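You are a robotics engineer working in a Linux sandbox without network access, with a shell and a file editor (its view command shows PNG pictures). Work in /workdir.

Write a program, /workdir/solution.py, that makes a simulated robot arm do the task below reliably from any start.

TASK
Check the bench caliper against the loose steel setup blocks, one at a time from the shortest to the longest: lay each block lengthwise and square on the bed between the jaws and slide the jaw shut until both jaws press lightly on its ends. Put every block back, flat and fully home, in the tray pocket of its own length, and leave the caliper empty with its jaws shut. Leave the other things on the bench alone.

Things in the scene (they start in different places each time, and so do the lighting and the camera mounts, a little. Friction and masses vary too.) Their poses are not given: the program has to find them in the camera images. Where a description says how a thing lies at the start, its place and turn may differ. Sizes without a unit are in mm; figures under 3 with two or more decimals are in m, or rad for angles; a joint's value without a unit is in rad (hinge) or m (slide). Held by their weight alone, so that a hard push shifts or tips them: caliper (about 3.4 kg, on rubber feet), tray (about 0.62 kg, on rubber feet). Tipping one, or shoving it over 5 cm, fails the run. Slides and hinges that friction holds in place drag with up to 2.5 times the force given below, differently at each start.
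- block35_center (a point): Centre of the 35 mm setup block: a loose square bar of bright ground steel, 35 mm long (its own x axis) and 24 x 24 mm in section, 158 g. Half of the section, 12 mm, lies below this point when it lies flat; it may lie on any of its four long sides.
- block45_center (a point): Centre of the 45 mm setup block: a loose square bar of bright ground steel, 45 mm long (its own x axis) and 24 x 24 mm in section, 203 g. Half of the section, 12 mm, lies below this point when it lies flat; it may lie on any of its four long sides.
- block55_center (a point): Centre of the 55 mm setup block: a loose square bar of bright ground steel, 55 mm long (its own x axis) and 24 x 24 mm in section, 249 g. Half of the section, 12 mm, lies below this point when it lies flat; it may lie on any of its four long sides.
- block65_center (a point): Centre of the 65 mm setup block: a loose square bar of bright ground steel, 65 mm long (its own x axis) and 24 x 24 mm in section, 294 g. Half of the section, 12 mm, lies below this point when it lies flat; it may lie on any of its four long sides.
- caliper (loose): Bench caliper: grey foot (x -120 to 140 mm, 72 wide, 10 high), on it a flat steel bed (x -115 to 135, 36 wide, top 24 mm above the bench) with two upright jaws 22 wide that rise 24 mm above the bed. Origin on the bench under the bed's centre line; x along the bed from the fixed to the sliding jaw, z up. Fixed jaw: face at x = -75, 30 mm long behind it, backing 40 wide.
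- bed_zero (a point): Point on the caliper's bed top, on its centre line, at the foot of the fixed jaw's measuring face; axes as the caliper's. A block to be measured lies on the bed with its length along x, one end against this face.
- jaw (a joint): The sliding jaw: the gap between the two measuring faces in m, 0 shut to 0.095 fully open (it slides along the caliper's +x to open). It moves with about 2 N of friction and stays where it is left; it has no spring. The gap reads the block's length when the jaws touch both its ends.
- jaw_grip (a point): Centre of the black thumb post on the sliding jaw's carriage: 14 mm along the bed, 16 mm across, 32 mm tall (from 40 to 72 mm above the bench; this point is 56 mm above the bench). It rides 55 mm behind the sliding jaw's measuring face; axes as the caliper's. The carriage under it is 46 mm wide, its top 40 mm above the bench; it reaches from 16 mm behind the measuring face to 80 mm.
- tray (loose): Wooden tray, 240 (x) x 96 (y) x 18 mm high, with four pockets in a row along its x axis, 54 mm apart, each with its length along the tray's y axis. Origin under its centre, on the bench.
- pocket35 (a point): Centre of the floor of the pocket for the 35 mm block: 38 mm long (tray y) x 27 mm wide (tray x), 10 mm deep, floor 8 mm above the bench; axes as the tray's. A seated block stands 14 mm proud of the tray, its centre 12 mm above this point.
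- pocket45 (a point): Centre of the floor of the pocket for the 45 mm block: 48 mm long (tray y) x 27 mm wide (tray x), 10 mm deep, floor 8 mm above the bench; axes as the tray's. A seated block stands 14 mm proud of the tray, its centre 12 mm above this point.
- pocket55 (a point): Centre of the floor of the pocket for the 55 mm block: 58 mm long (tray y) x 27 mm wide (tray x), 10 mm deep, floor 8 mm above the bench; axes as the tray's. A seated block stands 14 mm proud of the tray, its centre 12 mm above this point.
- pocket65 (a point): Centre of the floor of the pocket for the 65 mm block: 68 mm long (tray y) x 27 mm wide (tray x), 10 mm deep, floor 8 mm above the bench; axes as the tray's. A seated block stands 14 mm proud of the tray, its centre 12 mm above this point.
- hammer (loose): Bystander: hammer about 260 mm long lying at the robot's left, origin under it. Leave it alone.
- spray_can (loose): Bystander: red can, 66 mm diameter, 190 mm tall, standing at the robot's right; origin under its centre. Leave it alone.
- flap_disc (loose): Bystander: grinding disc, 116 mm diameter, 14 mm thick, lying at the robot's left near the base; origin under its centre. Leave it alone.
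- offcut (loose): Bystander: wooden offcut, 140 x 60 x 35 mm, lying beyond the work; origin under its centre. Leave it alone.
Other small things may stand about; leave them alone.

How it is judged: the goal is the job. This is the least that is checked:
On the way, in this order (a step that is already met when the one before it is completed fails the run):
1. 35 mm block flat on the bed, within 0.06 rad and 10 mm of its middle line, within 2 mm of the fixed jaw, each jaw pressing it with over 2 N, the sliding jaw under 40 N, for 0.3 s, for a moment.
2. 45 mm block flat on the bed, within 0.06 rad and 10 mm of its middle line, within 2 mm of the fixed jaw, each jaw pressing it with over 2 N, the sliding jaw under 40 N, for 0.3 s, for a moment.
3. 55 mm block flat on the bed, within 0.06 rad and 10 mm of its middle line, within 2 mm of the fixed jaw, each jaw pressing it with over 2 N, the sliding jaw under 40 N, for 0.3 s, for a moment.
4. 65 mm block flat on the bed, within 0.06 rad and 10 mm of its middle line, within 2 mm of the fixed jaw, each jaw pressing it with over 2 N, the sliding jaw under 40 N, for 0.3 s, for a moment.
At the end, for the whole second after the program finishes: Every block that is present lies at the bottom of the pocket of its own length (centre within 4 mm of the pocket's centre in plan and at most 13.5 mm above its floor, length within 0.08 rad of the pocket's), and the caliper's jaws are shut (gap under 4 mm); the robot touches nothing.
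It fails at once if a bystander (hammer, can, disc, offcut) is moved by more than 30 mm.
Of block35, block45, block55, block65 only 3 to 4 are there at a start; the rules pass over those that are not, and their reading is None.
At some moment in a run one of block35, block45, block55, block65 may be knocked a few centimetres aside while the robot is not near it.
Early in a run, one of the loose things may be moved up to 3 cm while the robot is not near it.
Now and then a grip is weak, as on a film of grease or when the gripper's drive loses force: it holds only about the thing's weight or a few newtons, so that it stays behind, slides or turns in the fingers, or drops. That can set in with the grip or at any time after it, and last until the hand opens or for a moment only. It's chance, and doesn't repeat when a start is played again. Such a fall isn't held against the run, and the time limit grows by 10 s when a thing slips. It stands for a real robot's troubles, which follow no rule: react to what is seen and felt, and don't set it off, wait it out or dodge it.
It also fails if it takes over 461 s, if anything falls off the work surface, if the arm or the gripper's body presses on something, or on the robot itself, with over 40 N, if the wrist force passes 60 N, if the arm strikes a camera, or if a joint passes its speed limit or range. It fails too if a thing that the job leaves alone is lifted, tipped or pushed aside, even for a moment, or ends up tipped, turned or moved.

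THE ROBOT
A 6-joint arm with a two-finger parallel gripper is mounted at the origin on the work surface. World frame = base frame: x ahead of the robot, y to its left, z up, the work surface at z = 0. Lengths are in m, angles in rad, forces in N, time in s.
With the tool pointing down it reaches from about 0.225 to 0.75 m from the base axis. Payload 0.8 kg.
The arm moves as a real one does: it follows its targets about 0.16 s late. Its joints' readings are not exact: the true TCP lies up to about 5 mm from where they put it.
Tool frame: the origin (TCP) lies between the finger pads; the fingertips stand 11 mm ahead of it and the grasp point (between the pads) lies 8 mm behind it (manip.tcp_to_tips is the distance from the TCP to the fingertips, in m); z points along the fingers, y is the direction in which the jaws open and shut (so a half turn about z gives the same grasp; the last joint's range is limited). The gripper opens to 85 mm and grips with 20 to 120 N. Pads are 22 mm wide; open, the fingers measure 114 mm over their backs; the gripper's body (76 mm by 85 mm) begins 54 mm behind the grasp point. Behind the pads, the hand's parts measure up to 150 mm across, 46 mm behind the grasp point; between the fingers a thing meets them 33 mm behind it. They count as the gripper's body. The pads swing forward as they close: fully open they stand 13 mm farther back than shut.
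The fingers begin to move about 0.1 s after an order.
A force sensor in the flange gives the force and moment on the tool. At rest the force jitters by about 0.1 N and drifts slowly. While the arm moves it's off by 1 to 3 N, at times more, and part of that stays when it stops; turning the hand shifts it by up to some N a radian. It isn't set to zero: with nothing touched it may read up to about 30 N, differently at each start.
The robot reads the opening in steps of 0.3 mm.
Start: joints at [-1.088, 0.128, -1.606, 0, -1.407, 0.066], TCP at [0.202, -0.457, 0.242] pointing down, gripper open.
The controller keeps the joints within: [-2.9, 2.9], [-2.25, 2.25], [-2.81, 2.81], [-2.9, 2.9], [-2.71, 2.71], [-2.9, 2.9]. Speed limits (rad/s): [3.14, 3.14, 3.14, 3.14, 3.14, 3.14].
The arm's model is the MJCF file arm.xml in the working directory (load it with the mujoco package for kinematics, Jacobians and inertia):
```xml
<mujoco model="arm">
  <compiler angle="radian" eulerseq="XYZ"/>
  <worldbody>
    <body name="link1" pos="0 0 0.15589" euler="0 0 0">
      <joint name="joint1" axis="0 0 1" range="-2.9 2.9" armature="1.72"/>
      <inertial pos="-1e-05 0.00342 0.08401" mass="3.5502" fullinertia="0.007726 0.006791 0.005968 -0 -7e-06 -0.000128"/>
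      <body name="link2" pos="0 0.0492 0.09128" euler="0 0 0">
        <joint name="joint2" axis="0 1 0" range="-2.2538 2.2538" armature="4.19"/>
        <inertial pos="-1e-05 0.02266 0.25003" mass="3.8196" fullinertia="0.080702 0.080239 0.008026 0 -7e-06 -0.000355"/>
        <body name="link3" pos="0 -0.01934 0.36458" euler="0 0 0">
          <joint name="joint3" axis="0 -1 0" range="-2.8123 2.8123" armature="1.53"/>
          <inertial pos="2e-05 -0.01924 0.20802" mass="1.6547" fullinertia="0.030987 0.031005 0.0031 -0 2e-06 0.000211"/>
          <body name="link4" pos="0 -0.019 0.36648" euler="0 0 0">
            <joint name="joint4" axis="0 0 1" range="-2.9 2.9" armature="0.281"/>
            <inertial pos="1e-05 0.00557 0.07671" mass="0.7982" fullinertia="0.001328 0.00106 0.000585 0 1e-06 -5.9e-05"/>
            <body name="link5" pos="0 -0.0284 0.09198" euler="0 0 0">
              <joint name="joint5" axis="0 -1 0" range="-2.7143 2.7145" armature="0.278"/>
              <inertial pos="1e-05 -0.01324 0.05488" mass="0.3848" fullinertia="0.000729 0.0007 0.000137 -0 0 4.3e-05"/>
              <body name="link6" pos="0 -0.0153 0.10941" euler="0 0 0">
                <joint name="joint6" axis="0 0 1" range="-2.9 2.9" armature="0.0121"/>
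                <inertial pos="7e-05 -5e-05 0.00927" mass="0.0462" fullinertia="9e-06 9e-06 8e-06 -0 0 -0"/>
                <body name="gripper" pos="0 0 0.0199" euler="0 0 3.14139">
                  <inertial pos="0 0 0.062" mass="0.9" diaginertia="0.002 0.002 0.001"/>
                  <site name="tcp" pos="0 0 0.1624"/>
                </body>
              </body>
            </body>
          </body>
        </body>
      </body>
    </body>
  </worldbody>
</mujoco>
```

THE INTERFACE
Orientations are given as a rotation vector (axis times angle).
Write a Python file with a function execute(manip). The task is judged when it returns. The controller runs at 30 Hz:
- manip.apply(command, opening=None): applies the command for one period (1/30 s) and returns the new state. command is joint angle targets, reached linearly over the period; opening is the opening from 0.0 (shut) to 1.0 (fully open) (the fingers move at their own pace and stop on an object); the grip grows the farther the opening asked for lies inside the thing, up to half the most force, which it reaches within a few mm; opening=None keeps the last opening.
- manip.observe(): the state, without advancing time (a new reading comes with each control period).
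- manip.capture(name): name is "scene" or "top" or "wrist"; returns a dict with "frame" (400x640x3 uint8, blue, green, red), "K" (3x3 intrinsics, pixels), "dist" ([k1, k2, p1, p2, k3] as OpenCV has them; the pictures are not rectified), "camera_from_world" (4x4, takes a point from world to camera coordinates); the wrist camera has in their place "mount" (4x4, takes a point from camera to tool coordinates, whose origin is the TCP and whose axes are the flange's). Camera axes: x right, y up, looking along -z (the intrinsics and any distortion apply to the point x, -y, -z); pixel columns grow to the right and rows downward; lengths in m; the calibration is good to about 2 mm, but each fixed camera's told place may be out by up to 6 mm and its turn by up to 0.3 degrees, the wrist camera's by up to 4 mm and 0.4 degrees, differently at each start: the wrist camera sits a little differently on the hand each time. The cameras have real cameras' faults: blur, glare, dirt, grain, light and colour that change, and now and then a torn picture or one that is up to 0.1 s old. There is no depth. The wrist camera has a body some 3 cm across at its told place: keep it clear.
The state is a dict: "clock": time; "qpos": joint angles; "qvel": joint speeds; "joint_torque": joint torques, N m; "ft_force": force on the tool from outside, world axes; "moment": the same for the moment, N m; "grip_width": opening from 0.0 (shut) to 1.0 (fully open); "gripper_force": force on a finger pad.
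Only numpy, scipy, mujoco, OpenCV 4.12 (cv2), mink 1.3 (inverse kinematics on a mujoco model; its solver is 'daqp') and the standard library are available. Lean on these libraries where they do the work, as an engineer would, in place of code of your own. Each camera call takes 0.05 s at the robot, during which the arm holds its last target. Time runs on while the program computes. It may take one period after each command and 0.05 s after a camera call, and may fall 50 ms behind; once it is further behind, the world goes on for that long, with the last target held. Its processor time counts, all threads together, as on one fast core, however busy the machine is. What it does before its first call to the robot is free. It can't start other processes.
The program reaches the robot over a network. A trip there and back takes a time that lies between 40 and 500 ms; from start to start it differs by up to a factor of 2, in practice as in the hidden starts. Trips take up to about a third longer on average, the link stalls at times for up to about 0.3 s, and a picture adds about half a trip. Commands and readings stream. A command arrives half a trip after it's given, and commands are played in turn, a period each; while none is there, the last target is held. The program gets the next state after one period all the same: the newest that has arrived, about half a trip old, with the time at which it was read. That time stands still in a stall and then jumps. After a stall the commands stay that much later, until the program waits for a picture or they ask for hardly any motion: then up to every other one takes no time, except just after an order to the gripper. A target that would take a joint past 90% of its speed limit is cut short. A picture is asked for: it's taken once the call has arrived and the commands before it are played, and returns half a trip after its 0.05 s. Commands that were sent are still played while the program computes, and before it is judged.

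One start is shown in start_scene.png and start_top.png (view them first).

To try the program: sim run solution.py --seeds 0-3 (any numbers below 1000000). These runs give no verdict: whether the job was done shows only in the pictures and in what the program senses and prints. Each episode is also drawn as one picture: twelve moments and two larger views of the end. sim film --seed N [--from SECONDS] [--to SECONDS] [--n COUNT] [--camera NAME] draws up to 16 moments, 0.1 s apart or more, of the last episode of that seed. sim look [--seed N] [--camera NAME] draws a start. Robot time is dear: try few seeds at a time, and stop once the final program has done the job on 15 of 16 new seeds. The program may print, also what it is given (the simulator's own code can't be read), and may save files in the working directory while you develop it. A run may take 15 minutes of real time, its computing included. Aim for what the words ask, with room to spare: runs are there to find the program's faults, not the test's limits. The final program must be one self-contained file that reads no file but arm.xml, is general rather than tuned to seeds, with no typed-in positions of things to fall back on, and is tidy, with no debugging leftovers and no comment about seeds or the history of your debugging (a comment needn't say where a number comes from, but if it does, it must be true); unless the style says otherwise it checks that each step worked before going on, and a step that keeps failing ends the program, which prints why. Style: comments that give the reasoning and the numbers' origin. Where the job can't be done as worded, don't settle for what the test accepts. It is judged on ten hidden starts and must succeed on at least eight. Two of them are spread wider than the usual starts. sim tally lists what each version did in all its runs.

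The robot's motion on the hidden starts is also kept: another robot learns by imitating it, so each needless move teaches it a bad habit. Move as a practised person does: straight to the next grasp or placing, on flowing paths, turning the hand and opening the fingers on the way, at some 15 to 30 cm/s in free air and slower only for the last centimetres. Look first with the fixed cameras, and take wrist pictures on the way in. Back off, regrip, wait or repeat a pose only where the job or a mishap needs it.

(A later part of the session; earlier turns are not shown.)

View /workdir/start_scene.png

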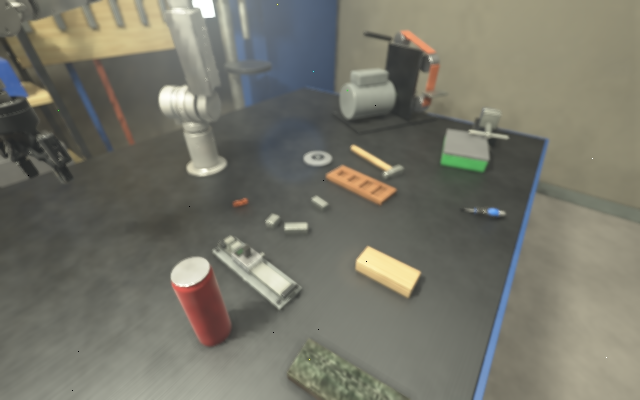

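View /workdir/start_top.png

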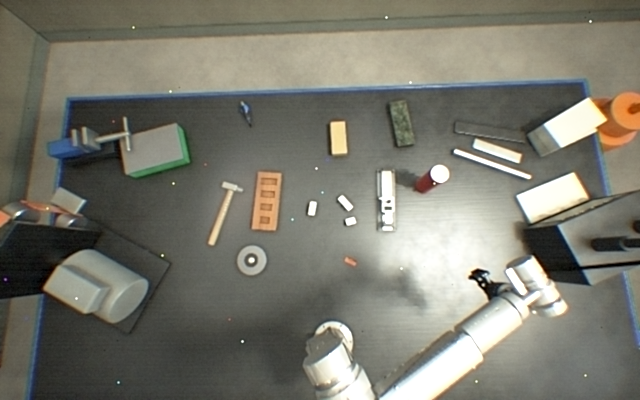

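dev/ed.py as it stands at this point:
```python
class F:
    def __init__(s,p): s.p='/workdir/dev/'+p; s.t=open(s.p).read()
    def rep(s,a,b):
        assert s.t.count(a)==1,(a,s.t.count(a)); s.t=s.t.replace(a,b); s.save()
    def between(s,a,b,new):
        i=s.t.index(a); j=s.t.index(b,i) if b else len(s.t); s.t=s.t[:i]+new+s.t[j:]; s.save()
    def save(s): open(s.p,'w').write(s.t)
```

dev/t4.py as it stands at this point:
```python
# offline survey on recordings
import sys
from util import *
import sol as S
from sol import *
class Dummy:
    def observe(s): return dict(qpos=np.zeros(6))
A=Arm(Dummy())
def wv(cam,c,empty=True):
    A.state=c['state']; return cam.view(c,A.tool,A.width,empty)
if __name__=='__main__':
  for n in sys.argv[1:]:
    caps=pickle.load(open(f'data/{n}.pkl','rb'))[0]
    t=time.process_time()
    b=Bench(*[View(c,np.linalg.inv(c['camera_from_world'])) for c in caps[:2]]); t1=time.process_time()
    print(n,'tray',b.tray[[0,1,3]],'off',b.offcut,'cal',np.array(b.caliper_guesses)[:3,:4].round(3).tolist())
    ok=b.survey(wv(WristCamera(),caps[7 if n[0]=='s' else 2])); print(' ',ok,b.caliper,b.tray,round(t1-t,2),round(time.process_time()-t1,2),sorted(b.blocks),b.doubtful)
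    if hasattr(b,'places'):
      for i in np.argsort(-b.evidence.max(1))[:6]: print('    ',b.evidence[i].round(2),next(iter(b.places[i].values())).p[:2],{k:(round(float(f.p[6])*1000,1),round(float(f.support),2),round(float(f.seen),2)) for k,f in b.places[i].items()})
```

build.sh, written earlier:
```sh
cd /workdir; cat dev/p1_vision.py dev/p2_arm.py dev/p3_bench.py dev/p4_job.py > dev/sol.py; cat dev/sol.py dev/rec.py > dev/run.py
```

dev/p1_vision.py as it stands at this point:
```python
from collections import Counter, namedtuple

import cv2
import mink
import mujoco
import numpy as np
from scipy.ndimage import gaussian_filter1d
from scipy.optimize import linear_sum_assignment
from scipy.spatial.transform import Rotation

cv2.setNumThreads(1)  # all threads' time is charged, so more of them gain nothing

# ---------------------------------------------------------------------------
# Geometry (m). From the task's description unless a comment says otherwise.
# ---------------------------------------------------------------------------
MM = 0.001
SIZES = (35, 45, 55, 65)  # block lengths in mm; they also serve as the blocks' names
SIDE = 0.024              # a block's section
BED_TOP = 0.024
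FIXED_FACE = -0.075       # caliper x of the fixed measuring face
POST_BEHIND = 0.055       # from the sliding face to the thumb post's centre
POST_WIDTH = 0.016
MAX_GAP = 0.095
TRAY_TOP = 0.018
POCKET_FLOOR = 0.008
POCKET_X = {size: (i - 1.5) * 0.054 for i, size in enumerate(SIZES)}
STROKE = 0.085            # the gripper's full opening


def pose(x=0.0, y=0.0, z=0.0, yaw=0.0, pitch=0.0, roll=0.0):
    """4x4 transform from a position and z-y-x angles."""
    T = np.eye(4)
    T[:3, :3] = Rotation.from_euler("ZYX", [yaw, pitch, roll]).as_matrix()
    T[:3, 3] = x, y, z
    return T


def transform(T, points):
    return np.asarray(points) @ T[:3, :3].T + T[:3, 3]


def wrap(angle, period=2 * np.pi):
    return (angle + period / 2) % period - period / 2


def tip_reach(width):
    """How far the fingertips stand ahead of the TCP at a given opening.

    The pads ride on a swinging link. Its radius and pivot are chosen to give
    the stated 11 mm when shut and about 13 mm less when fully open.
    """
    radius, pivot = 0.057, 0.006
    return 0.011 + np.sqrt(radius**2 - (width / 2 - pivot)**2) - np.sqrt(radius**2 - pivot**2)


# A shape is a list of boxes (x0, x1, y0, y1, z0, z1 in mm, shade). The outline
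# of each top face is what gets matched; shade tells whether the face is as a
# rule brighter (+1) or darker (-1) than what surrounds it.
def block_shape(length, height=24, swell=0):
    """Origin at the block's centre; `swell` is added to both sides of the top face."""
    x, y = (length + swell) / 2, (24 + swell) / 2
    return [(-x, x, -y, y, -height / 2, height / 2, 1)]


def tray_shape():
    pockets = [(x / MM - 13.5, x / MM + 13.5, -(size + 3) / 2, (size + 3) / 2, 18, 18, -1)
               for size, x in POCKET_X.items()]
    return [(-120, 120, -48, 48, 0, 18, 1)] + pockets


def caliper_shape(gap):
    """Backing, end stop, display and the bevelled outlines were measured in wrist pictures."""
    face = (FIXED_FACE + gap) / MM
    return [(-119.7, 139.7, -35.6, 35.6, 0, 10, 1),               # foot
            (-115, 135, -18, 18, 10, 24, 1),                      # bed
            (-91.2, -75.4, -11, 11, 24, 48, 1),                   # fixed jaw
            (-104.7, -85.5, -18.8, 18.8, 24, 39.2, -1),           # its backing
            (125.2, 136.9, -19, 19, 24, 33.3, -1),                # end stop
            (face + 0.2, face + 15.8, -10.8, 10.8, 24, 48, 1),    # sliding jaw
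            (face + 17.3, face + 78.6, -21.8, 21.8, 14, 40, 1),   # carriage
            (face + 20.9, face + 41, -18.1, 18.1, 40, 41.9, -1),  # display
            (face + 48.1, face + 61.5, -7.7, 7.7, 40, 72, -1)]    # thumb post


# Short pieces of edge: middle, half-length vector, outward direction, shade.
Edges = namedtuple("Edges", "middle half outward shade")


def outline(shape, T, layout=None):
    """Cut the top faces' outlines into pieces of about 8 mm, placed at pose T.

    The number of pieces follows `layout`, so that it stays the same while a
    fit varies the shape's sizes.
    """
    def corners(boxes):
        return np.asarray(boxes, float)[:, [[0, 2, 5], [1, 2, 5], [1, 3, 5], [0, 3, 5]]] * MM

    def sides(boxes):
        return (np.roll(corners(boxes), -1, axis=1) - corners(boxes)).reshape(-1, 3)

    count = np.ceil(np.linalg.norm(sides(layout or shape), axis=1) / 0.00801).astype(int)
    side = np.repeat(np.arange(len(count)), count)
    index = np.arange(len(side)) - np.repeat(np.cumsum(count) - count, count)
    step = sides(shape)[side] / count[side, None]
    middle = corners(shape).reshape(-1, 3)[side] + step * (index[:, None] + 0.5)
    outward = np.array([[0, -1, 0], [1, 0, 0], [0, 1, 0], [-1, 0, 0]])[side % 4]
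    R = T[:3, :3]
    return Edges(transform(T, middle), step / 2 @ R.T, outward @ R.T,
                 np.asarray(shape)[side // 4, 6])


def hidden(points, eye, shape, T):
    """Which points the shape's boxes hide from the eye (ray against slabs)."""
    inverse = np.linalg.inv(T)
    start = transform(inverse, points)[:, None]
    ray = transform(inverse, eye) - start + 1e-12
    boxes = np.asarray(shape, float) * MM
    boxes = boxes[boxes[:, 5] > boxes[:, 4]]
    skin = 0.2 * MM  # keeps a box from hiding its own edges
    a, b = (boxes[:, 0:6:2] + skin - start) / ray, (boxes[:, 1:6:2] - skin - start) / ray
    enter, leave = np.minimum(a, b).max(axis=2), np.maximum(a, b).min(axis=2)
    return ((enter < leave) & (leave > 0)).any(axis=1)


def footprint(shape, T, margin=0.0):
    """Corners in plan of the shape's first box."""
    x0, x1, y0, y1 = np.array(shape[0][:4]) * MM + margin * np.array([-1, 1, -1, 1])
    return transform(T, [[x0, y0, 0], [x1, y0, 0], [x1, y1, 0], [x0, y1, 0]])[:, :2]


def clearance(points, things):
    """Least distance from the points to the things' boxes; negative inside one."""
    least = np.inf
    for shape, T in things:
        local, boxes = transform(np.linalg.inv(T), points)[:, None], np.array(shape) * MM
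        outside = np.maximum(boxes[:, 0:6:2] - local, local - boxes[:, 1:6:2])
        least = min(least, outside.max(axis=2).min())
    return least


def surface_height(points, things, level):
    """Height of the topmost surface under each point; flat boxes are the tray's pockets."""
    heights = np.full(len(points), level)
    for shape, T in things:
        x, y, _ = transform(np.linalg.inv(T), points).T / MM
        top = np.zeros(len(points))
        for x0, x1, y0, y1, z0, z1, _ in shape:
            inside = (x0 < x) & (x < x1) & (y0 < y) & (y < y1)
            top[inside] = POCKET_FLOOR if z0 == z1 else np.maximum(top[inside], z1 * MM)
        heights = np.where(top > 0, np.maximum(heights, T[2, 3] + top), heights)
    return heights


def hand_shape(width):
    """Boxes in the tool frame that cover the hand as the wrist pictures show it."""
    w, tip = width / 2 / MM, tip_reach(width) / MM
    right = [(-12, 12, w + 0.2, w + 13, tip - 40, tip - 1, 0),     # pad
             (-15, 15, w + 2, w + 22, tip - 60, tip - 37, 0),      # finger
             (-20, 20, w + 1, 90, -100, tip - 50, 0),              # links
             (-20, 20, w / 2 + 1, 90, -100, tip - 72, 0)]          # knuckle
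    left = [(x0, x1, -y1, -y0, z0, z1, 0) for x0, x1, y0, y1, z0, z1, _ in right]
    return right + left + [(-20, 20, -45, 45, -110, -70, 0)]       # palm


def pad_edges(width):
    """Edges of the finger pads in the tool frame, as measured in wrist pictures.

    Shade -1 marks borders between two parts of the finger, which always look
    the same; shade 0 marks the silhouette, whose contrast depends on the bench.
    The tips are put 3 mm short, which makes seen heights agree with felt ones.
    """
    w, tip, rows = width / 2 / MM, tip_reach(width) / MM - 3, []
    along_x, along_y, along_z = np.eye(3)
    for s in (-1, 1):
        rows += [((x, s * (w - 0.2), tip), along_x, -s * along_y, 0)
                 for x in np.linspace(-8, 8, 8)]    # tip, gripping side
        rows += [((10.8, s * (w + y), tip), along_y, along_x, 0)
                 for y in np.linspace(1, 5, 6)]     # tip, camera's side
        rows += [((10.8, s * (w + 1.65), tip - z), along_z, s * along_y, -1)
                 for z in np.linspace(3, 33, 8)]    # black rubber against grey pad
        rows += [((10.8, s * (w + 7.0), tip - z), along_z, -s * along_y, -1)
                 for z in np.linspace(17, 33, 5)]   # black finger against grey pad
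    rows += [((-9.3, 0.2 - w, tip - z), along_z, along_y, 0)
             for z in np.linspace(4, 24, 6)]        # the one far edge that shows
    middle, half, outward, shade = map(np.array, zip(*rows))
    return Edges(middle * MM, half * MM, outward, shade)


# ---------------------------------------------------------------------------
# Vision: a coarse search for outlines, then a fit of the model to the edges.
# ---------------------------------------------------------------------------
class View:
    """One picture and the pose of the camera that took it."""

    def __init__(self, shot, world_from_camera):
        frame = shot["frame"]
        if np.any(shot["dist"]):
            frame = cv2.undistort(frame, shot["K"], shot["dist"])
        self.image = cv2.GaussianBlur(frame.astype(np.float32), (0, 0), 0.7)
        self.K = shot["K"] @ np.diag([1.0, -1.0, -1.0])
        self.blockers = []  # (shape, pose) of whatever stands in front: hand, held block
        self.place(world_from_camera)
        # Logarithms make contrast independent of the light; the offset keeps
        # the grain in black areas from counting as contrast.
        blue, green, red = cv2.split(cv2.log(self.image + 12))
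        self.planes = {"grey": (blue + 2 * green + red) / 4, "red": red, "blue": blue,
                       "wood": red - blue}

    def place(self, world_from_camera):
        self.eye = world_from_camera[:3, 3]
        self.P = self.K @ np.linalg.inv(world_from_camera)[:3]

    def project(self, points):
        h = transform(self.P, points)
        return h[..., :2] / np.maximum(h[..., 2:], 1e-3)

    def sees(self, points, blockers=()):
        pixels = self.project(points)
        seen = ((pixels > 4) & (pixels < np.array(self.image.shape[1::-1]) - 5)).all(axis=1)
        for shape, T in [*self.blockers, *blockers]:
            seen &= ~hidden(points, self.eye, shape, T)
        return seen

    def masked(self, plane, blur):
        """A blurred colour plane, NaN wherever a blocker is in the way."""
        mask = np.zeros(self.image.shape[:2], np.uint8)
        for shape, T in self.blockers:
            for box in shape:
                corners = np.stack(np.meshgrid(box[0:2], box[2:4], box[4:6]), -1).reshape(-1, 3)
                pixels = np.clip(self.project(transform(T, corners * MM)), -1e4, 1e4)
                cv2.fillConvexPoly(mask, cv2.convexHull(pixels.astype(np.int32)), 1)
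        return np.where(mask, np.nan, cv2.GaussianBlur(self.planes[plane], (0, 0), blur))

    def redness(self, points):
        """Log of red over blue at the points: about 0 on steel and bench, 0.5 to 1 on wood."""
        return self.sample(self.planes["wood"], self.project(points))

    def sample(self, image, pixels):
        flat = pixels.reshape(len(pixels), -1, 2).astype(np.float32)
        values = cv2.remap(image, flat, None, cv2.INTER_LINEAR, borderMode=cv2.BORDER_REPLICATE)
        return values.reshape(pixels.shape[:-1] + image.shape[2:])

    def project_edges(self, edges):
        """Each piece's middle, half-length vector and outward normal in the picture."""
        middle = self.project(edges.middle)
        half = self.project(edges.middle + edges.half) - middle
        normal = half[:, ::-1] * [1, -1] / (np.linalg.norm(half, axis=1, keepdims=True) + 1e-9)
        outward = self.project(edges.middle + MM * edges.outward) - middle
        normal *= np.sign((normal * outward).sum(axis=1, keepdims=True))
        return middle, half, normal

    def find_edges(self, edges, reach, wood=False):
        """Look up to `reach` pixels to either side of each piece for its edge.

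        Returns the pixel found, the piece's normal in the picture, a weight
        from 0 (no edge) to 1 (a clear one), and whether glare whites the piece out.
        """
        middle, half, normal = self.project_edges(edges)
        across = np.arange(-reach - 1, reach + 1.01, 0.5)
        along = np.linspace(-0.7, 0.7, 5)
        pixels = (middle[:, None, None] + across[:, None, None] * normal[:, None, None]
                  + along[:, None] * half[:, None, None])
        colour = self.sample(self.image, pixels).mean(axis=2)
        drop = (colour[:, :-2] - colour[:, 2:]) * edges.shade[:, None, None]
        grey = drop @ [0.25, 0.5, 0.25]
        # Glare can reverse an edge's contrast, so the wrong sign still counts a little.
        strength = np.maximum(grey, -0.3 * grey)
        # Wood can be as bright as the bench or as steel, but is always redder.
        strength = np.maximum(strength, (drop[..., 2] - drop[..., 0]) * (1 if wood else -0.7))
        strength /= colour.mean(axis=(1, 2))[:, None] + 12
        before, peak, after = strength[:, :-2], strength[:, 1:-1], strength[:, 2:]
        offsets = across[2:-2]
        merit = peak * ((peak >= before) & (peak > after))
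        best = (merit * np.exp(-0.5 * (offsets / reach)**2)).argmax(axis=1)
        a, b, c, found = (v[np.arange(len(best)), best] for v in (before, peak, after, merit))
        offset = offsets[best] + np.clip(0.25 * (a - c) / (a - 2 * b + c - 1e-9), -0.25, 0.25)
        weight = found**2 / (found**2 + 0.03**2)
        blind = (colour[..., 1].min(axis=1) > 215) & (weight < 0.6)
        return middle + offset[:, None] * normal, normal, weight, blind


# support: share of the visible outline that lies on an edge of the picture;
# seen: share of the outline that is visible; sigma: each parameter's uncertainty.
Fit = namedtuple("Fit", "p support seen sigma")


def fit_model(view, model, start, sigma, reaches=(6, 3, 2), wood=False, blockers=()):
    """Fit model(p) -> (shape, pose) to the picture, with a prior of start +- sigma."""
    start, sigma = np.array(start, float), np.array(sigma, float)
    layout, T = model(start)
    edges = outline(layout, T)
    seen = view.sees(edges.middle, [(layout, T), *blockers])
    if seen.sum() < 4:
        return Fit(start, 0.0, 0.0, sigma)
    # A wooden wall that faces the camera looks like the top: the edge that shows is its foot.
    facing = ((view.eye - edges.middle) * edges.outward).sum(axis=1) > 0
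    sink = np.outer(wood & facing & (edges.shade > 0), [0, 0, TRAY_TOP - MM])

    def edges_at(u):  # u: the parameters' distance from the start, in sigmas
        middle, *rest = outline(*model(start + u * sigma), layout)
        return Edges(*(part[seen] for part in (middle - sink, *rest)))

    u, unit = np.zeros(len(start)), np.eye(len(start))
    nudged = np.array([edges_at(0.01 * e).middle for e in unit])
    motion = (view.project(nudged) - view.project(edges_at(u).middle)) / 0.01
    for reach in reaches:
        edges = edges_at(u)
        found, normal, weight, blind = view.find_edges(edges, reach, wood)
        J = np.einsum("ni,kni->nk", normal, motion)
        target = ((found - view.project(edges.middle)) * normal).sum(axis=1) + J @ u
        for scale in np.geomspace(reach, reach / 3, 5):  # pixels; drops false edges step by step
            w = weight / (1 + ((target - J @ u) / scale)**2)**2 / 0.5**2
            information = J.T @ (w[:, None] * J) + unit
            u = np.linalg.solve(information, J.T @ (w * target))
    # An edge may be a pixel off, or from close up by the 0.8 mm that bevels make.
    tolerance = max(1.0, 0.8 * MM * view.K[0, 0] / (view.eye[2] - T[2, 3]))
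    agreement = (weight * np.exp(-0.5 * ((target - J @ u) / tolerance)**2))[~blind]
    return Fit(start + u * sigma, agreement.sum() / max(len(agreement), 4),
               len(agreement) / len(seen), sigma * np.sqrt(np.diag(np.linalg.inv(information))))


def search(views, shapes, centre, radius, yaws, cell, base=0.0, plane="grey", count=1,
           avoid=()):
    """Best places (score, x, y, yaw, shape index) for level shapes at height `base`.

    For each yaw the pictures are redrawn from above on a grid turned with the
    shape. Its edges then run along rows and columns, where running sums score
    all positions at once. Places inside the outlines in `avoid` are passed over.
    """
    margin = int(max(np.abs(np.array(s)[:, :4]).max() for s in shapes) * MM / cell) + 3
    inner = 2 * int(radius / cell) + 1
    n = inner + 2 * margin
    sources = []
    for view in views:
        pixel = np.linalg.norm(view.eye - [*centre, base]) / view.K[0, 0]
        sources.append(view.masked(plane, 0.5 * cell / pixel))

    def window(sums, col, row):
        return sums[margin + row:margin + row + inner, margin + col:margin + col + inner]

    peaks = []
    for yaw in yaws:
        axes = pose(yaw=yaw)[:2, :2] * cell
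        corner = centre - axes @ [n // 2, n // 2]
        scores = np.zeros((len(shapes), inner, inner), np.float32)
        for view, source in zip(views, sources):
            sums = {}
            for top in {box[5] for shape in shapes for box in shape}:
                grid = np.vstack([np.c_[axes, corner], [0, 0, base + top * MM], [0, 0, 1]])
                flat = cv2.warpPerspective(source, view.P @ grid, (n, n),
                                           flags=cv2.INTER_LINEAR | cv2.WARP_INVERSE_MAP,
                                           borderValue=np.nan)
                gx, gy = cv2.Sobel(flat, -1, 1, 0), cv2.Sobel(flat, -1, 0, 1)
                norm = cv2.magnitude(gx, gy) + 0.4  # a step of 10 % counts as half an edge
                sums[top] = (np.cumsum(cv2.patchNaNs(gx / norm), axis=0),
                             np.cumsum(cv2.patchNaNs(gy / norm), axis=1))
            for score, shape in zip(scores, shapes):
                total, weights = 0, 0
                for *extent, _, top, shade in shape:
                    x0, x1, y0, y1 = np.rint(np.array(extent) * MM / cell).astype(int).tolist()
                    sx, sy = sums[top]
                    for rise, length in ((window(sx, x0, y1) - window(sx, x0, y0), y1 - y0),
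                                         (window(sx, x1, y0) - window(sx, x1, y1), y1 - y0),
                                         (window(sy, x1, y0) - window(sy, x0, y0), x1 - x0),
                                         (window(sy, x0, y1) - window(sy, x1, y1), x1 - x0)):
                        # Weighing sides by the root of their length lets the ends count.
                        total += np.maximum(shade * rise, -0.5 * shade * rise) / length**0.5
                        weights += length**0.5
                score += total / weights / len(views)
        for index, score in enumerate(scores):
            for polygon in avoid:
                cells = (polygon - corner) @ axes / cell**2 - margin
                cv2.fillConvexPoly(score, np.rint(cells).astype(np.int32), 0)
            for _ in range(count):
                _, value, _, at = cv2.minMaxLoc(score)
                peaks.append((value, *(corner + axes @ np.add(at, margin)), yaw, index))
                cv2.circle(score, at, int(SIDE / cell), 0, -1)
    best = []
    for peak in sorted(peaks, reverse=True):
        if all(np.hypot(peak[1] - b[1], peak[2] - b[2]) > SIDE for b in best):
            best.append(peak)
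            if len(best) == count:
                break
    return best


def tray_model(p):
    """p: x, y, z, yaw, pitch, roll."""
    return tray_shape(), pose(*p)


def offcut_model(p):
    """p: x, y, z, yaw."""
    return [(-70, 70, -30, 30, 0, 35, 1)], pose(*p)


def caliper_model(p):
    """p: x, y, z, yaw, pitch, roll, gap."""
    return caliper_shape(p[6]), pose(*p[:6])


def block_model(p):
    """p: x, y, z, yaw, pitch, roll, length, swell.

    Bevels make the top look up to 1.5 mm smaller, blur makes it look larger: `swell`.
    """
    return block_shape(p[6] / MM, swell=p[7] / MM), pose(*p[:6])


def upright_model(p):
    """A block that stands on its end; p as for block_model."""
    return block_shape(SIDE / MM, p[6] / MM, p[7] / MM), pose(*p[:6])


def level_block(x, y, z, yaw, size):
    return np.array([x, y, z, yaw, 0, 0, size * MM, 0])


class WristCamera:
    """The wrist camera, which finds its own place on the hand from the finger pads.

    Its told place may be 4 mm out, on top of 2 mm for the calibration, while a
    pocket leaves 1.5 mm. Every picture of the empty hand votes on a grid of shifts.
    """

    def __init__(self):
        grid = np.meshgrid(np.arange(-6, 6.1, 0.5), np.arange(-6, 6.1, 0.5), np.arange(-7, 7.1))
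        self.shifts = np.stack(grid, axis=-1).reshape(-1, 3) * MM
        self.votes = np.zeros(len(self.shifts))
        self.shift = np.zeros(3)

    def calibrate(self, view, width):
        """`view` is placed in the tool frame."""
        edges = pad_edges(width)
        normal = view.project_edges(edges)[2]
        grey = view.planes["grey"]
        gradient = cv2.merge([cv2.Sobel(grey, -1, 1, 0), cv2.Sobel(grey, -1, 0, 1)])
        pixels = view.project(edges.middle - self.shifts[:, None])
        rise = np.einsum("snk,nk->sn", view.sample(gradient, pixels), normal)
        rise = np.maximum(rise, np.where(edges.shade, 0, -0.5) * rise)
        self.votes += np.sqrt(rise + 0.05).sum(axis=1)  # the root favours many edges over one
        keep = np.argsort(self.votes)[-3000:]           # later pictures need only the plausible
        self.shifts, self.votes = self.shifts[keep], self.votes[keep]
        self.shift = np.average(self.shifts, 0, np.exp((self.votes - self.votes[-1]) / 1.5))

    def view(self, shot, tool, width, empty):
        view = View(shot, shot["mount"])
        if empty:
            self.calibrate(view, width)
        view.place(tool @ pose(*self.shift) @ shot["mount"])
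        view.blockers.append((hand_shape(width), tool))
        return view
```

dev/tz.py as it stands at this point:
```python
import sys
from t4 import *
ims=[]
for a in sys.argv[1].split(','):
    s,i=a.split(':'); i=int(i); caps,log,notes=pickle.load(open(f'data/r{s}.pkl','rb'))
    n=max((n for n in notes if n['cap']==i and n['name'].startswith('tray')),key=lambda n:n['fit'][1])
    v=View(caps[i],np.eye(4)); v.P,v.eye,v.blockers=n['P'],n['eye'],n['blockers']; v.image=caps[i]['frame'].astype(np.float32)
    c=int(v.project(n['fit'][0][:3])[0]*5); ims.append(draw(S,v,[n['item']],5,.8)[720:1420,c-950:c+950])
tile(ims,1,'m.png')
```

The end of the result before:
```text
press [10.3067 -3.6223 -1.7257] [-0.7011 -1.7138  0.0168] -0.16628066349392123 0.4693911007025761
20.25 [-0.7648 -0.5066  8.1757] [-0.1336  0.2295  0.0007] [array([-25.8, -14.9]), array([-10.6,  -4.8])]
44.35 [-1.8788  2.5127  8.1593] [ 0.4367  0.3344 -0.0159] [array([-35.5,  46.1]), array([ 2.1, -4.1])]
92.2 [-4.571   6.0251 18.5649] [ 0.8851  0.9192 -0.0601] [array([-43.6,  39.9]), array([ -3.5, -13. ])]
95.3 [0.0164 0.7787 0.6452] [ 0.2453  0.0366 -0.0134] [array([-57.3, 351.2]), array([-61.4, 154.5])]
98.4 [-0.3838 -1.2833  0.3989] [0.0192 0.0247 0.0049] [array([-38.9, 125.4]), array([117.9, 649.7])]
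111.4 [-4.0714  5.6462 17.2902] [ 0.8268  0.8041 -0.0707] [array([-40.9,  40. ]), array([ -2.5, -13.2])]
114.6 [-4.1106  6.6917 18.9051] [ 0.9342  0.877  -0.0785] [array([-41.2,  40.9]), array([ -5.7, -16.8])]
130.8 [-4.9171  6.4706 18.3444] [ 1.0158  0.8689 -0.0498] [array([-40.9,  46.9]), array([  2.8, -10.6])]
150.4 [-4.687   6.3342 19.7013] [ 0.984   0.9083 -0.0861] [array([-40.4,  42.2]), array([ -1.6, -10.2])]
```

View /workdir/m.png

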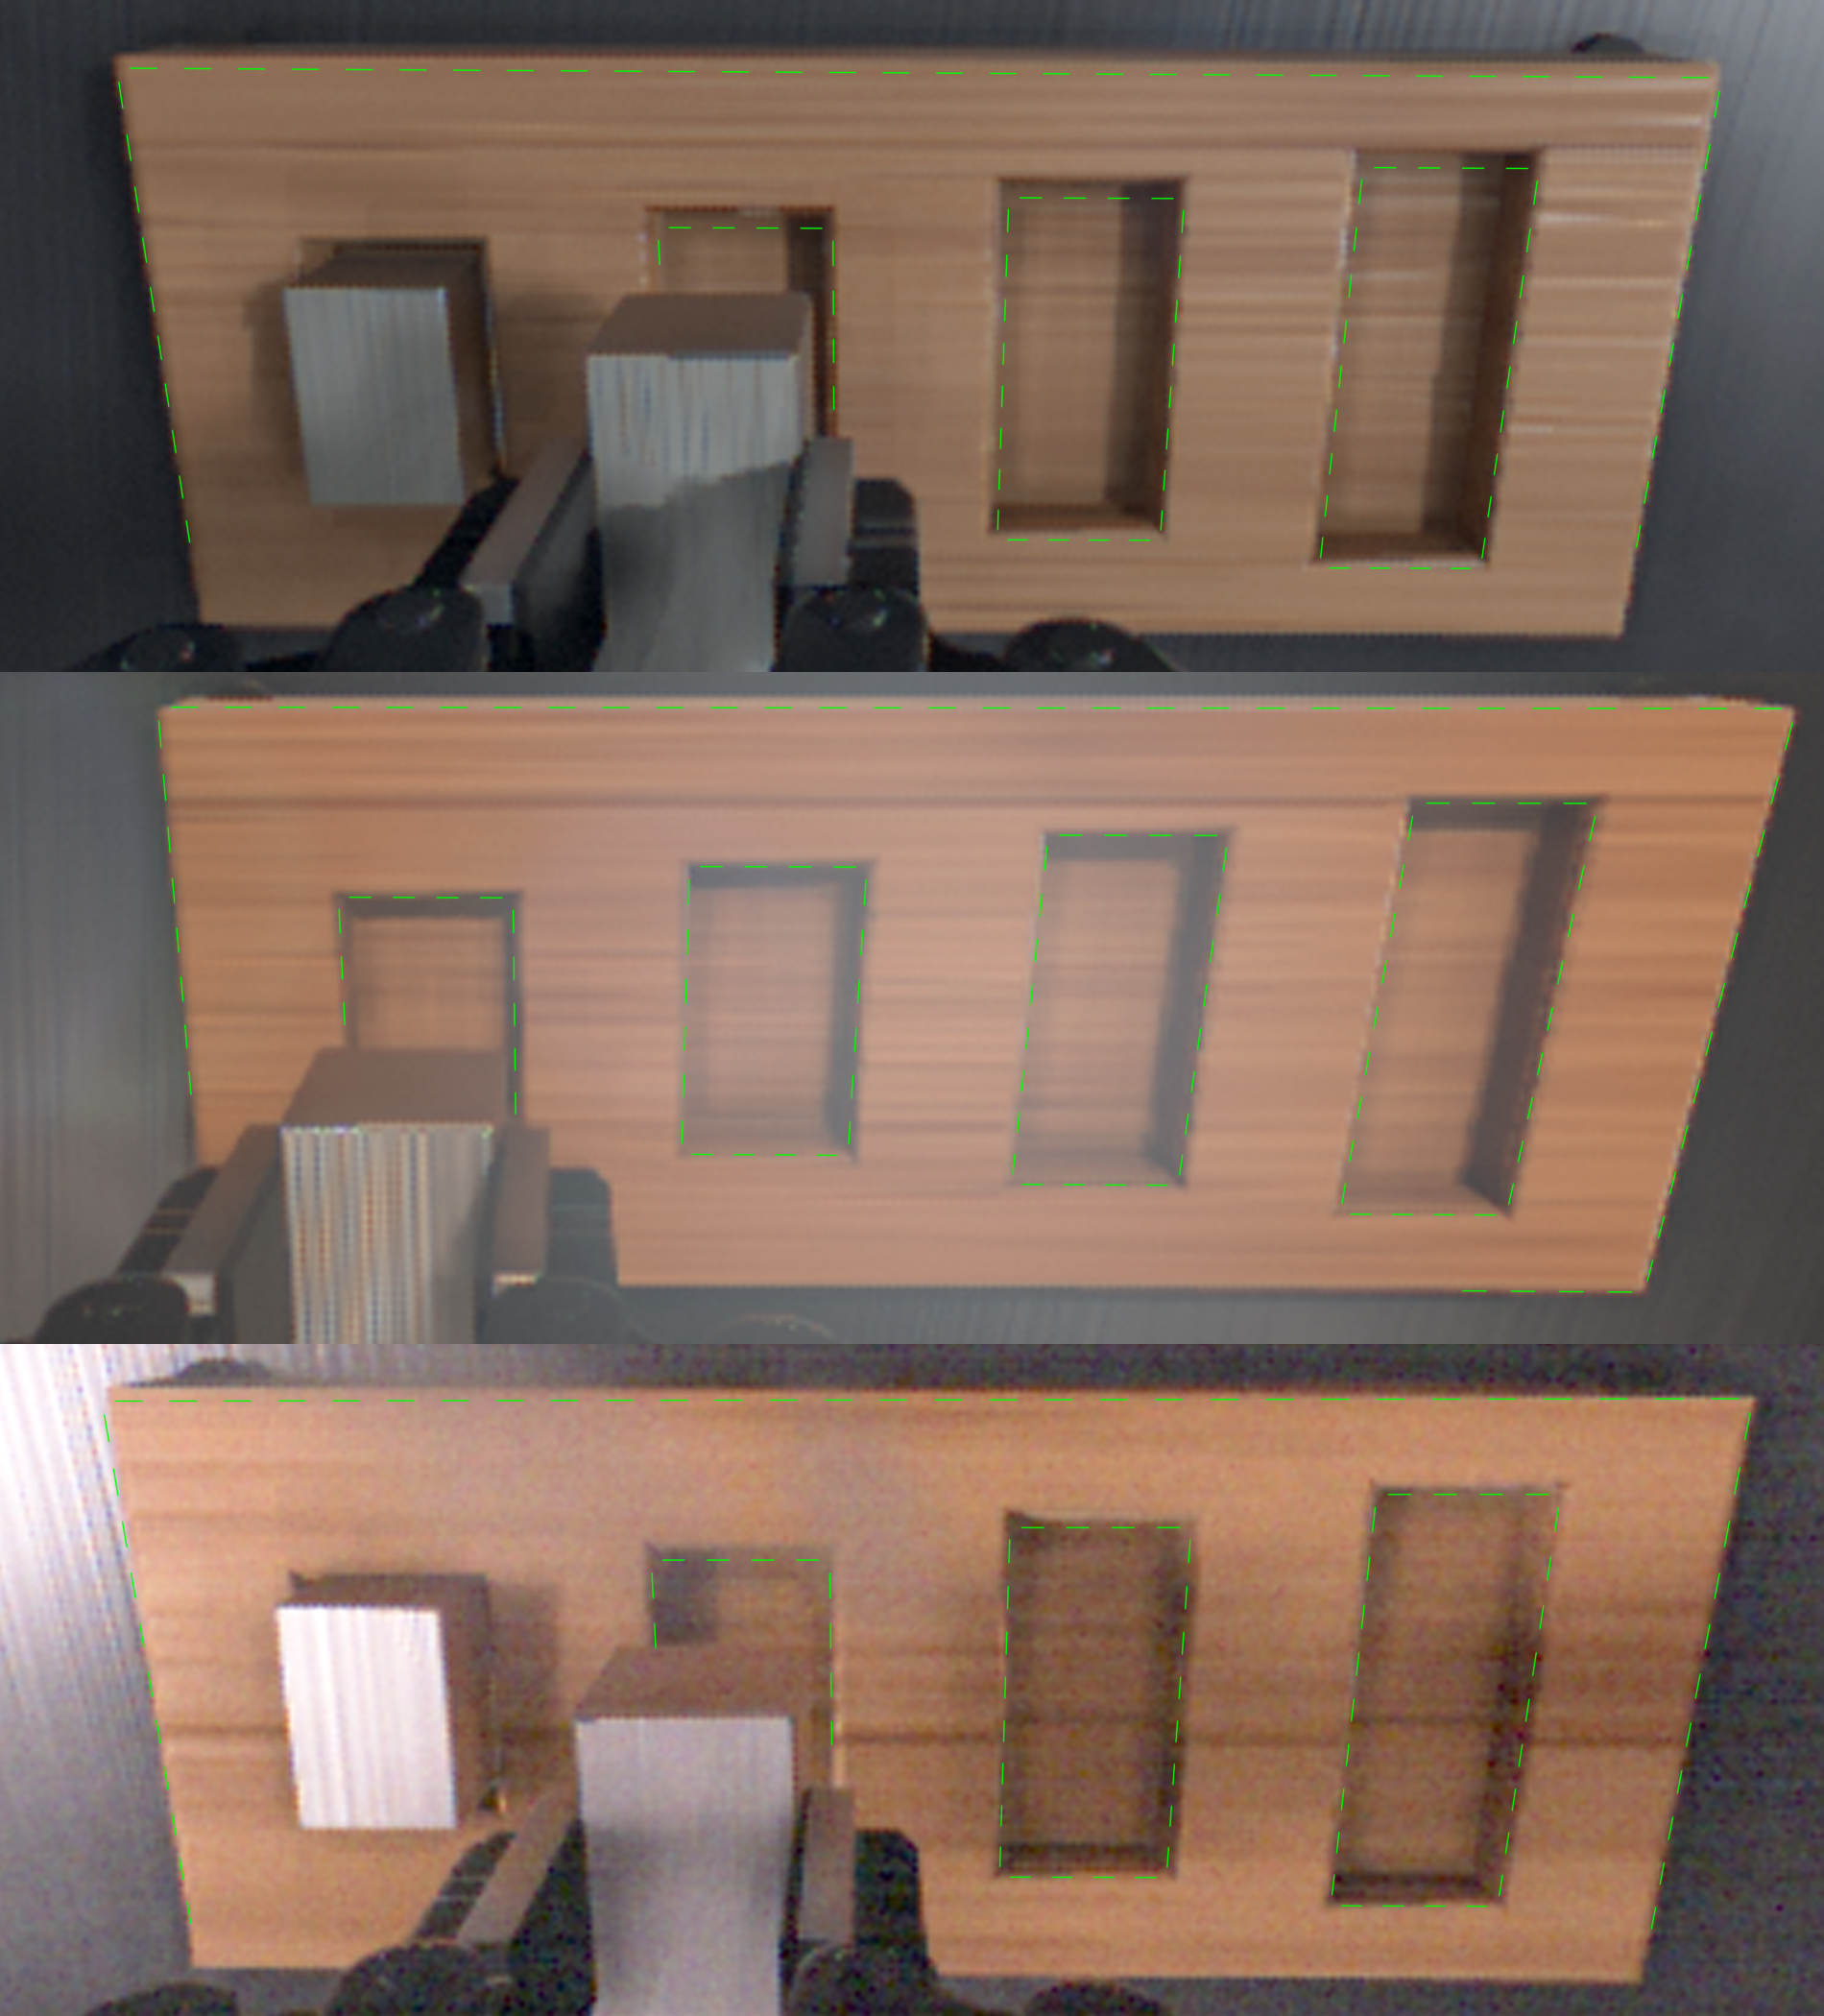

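```bash
cd /workdir/dev; python - <<'E'
from ed import F
f=F('p1_vision.py')
f.between("def tray_shape","    return [(-120, 120",'''def tray_shape():
    """The pockets' rims are bevelled: the pictures show them about 0.8 mm wider all round."""
    pockets = [(x / MM - 13.5 - BEVEL, x / MM + 13.5 + BEVEL, -size / 2 - 1.5 - BEVEL, size / 2 + 1.5 + BEVEL, 18, 18, -1)
               for size, x in POCKET_X.items()]
''')
f.rep("STROKE =","BEVEL = 0.8\nSTROKE =")
f.between("    if seen.sum() < 4:","    u, unit =",'''    if wood:  # a wooden wall that faces the camera shows now its top edge, now its foot
        seen &= (edges.shade < 0) | (((view.eye - edges.middle) * edges.outward).sum(axis=1) < 0)
    if seen.sum() < 4:
        return Fit(start, 0.0, 0.0, sigma)

    def edges_at(u):  # u: the parameters' distance from the start, in sigmas
        return Edges(*(part[seen] for part in outline(*model(start + u * sigma), layout)))

''')
f.between("    right = [(-12","    left =",'''    right = [(-12, 12, w + 0.2, w + 13, tip - 40, tip - 1, 0),     # pad
             (-15, 15, w + 2, w + 17, tip - 60, tip - 39, 0),      # finger
             (-20, 20, w + 1, w + 15, -100, tip - 54, 0),          # inner link
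             (-20, 20, w + 15, w + 34, -100, tip - 56, 0),         # outer link
             (-20, 20, w / 2 + 1, 70, -100, tip - 72, 0)]          # knuckles
''')
E
cd ..; sh dev/build.sh; cat > dev/t5.py <<'E'
from t4 import *
obs=[]
for s in range(1,9):
    caps,log,notes=pickle.load(open(f'data/r{s}.pkl','rb')); best={}
    for n in notes:
        if n['name']=='tray_model' and n['eye'][2]<.55 and abs(wrap(n['fit'][0][3]))<1 and (n['cap'] not in best or n['fit'][1]>best[n['cap']]['fit'][1]): best[n['cap']]=n
    for i,n in list(best.items())[:5]:
        v=View(caps[i],np.eye(4)); v.P,v.eye,v.blockers=n['P'],n['eye'],n['blockers']; v.blockers[0]=(hand_shape(.024 if i>2 else .04),v.blockers[0][1]); obs.append((s,i,v,n['fit'][0]))
def F(v,p,flip=0): return fit_model(v,tray_model,[*p[:2],p[2]*(v.eye[2]<.3),p[3]+flip,0,0],[.005,.005,height_prior(v),.03,TILT,TILT],wood=True)
for S.BEVEL in (0,.4,.7,.9,1.1,1.4): print(S.BEVEL,np.mean([F(v,p).support for s,i,v,p in obs if i>2]))
S.BEVEL=.9; ims=[]
for s,i,v,p in obs:
    f=F(v,p); print(s,i,f.p,((f.p-p)[:3]*1000).round(1),round(f.support,2),round(f.seen,2),'flip',round(F(v,p,np.pi).support,2))
    if i==2 and s<3 or (s,i) in((7,24),(6,15)):
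        im=draw(S,v,[tray_model(f.p)],1.5); m=cv2.resize(np.isnan(v.masked('grey',1)).astype(np.uint8),None,fx=1.5,fy=1.5); im[m>0,0]=150; ims.append(im)
tile(ims,2,'m.png')
E
python dev/t5.py
```

View /workdir/m.png

```text
0 0.7952362917782695
0.4 0.873217884468768
0.7 0.8934437521797951
0.9 0.8813283925042962
1.1 0.8517831252822192
1.4 0.7858878255434232
1 2 [ 0.5096 -0.3136  0.     -0.0313 -0.0056 -0.0169] [-0.2 -1.8 -2.8] 0.88 0.83 flip 0.68
1 17 [ 0.5049 -0.3139  0.0009 -0.0275 -0.0085 -0.0102] [ 0.1  0.  -0.1] 0.88 0.66 flip 0.68
1 33 [ 0.5047 -0.3143  0.0001 -0.0317 -0.0092 -0.0126] [-0.   0.1  0.1] 0.86 0.54 flip 0.71
1 46 [ 0.5047 -0.3144 -0.0007 -0.0285 -0.0067 -0.0066] [-0.1  0.4 -0.4] 0.88 0.36 flip 0.62
1 53 [ 0.505  -0.3148 -0.0007 -0.0306 -0.007  -0.0053] [ 0.1  1.3 -0.2] 0.87 0.35 flip 0.56
2 2 [ 0.4983  0.2602 -0.      0.1092 -0.0007 -0.0043] [ 0.4 -0.4  0.5] 0.89 0.83 flip 0.67
2 7 [ 0.4958  0.2662  0.0024  0.1104 -0.0169  0.0008] [ 0.1  0.  -0.3] 0.85 0.71 flip 0.67
2 15 [ 0.4959  0.2661  0.0017  0.1081 -0.0155 -0.0013] [-0.1  0.2 -0.1] 0.87 0.54 flip 0.67
2 21 [ 0.4959  0.2648 -0.0007  0.1122 -0.0051 -0.0012] [-0.1 -0.2  1.2] 0.93 0.41 flip 0.71
3 2 [ 0.4847 -0.2294  0.     -0.1337 -0.0039 -0.015 ] [-0.3 -1.6 -2.3] 0.89 0.83 flip 0.71
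3 10 [ 0.4802 -0.2311  0.0023 -0.1332 -0.0013 -0.0081] [0.4 0.1 0.4] 0.86 0.64 flip 0.68
3 16 [ 0.4799 -0.2315  0.0016 -0.1329 -0.0019 -0.0072] [-0.6  0.4 -0.1] 0.89 0.53 flip 0.73
3 22 [ 0.48   -0.2323  0.0006 -0.1249 -0.0023 -0.0087] [-0.6  0.   0.3] 0.89 0.37 flip 0.7
3 28 [ 0.4795 -0.2328  0.0001 -0.1304 -0.0038 -0.006 ] [-0.2 -0.5  0.7] 0.95 0.25 flip 0.69
4 2 [ 0.5648  0.2057  0.     -0.1197 -0.0013  0.0037] [ 0.1 -0.3 -0. ] 0.91 0.83 flip 0.68
4 9 [ 0.5658  0.2092  0.0012 -0.1219 -0.0117  0.0068] [ 0.3 -0.1 -0.1] 0.84 0.6 flip 0.66
4 15 [ 0.5658  0.2083  0.0006 -0.1238 -0.0102  0.0044] [-0.1 -0.2 -0.1] 0.9 0.48 flip 0.69
4 21 [ 0.5657  0.2078 -0.0001 -0.1244 -0.0091  0.0054] [ 0.3 -1.7 -0.1] 0.96 0.33 flip 0.63
4 27 [ 0.5655  0.2069 -0.0005 -0.124  -0.011   0.0035] [ 0.2 -1.7 -0.2] 0.92 0.26 flip 0.71
5 2 [ 0.5043 -0.2274  0.     -0.1837 -0.0023 -0.0135] [-0.2  0.1 -0. ] 0.91 0.83 flip 0.72
5 9 [ 0.5014 -0.2275  0.0009 -0.1788 -0.0159 -0.0061] [0.3 0.3 0.2] 0.88 0.64 flip 0.71
5 15 [ 0.5012 -0.2276  0.0005 -0.1781 -0.0152 -0.0059] [-0.5  0.4 -0.2] 0.9 0.52 flip 0.71
5 22 [ 0.5014 -0.2276 -0.0001 -0.1706 -0.0128 -0.0069] [-0.5  0.5  0.3] 0.91 0.36 flip 0.66
5 28 [ 0.501  -0.2283 -0.001  -0.1735 -0.0085 -0.0083] [-0.1  0.1  0.7] 0.92 0.25 flip 0.66
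6 2 [ 0.6151  0.1925 -0.     -0.0543  0.0027  0.0064] [ 0.3 -0.1 -0. ] 0.89 0.75 flip 0.66
6 9 [ 0.6157  0.1954  0.0007 -0.0632 -0.007  -0.0105] [0.1 0.9 0.9] 0.83 0.67 flip 0.67
6 15 [ 0.616   0.1956 -0.0001 -0.0653 -0.0061 -0.0048] [0.5 1.1 0.1] 0.85 0.53 flip 0.63
6 22 [ 0.6161  0.1948 -0.0008 -0.0674 -0.0063 -0.0094] [ 0.5  2.  -0.3] 0.84 0.36 flip 0.57
6 28 [ 0.6157  0.1938 -0.0017 -0.0625 -0.0078 -0.0147] [0.1 1.5 0.4] 0.81 0.26 flip 0.6
7 2 [ 0.4675 -0.2041  0.      0.1311  0.0074 -0.0133] [-0.2  0.4  0. ] 0.89 0.83 flip 0.68
7 13 [ 0.4629 -0.2033  0.0028  0.1326 -0.0056 -0.0133] [0.  1.5 0.7] 0.9 0.66 flip 0.65
7 24 [ 0.4621 -0.2042  0.0025  0.1351 -0.0024 -0.0134] [-0.7  2.3 -0. ] 0.92 0.53 flip 0.66
7 25 [ 0.4621 -0.2041  0.0028  0.1386 -0.0037 -0.0135] [-0.7  1.4  0. ] 0.89 0.54 flip 0.68
7 26 [ 0.4621 -0.2041  0.0028  0.1382 -0.0027 -0.0122] [-0.1  1.4  0.1] 0.9 0.54 flip 0.65
8 2 [ 0.5568  0.2009 -0.     -0.046  -0.0056  0.0035] [ 0.1 -0.  -0. ] 0.88 0.83 flip 0.68
8 14 [ 0.5559  0.2055 -0.     -0.0433 -0.0172  0.0036] [0.3 0.5 0.1] 0.84 0.7 flip 0.67
8 29 [ 0.5569  0.2049 -0.0005 -0.0453 -0.0149  0.0047] [-0.2  0.3 -0.3] 0.86 0.56 flip 0.68
8 30 [ 0.5568  0.2048 -0.0004 -0.0421 -0.0152  0.0067] [-0.4  0.7 -0.2] 0.87 0.54 flip 0.66
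8 31 [ 0.5568  0.2047 -0.0003 -0.0445 -0.0159  0.0047] [-0.3  0.6 -0.2] 0.86 0.54 flip 0.68
```

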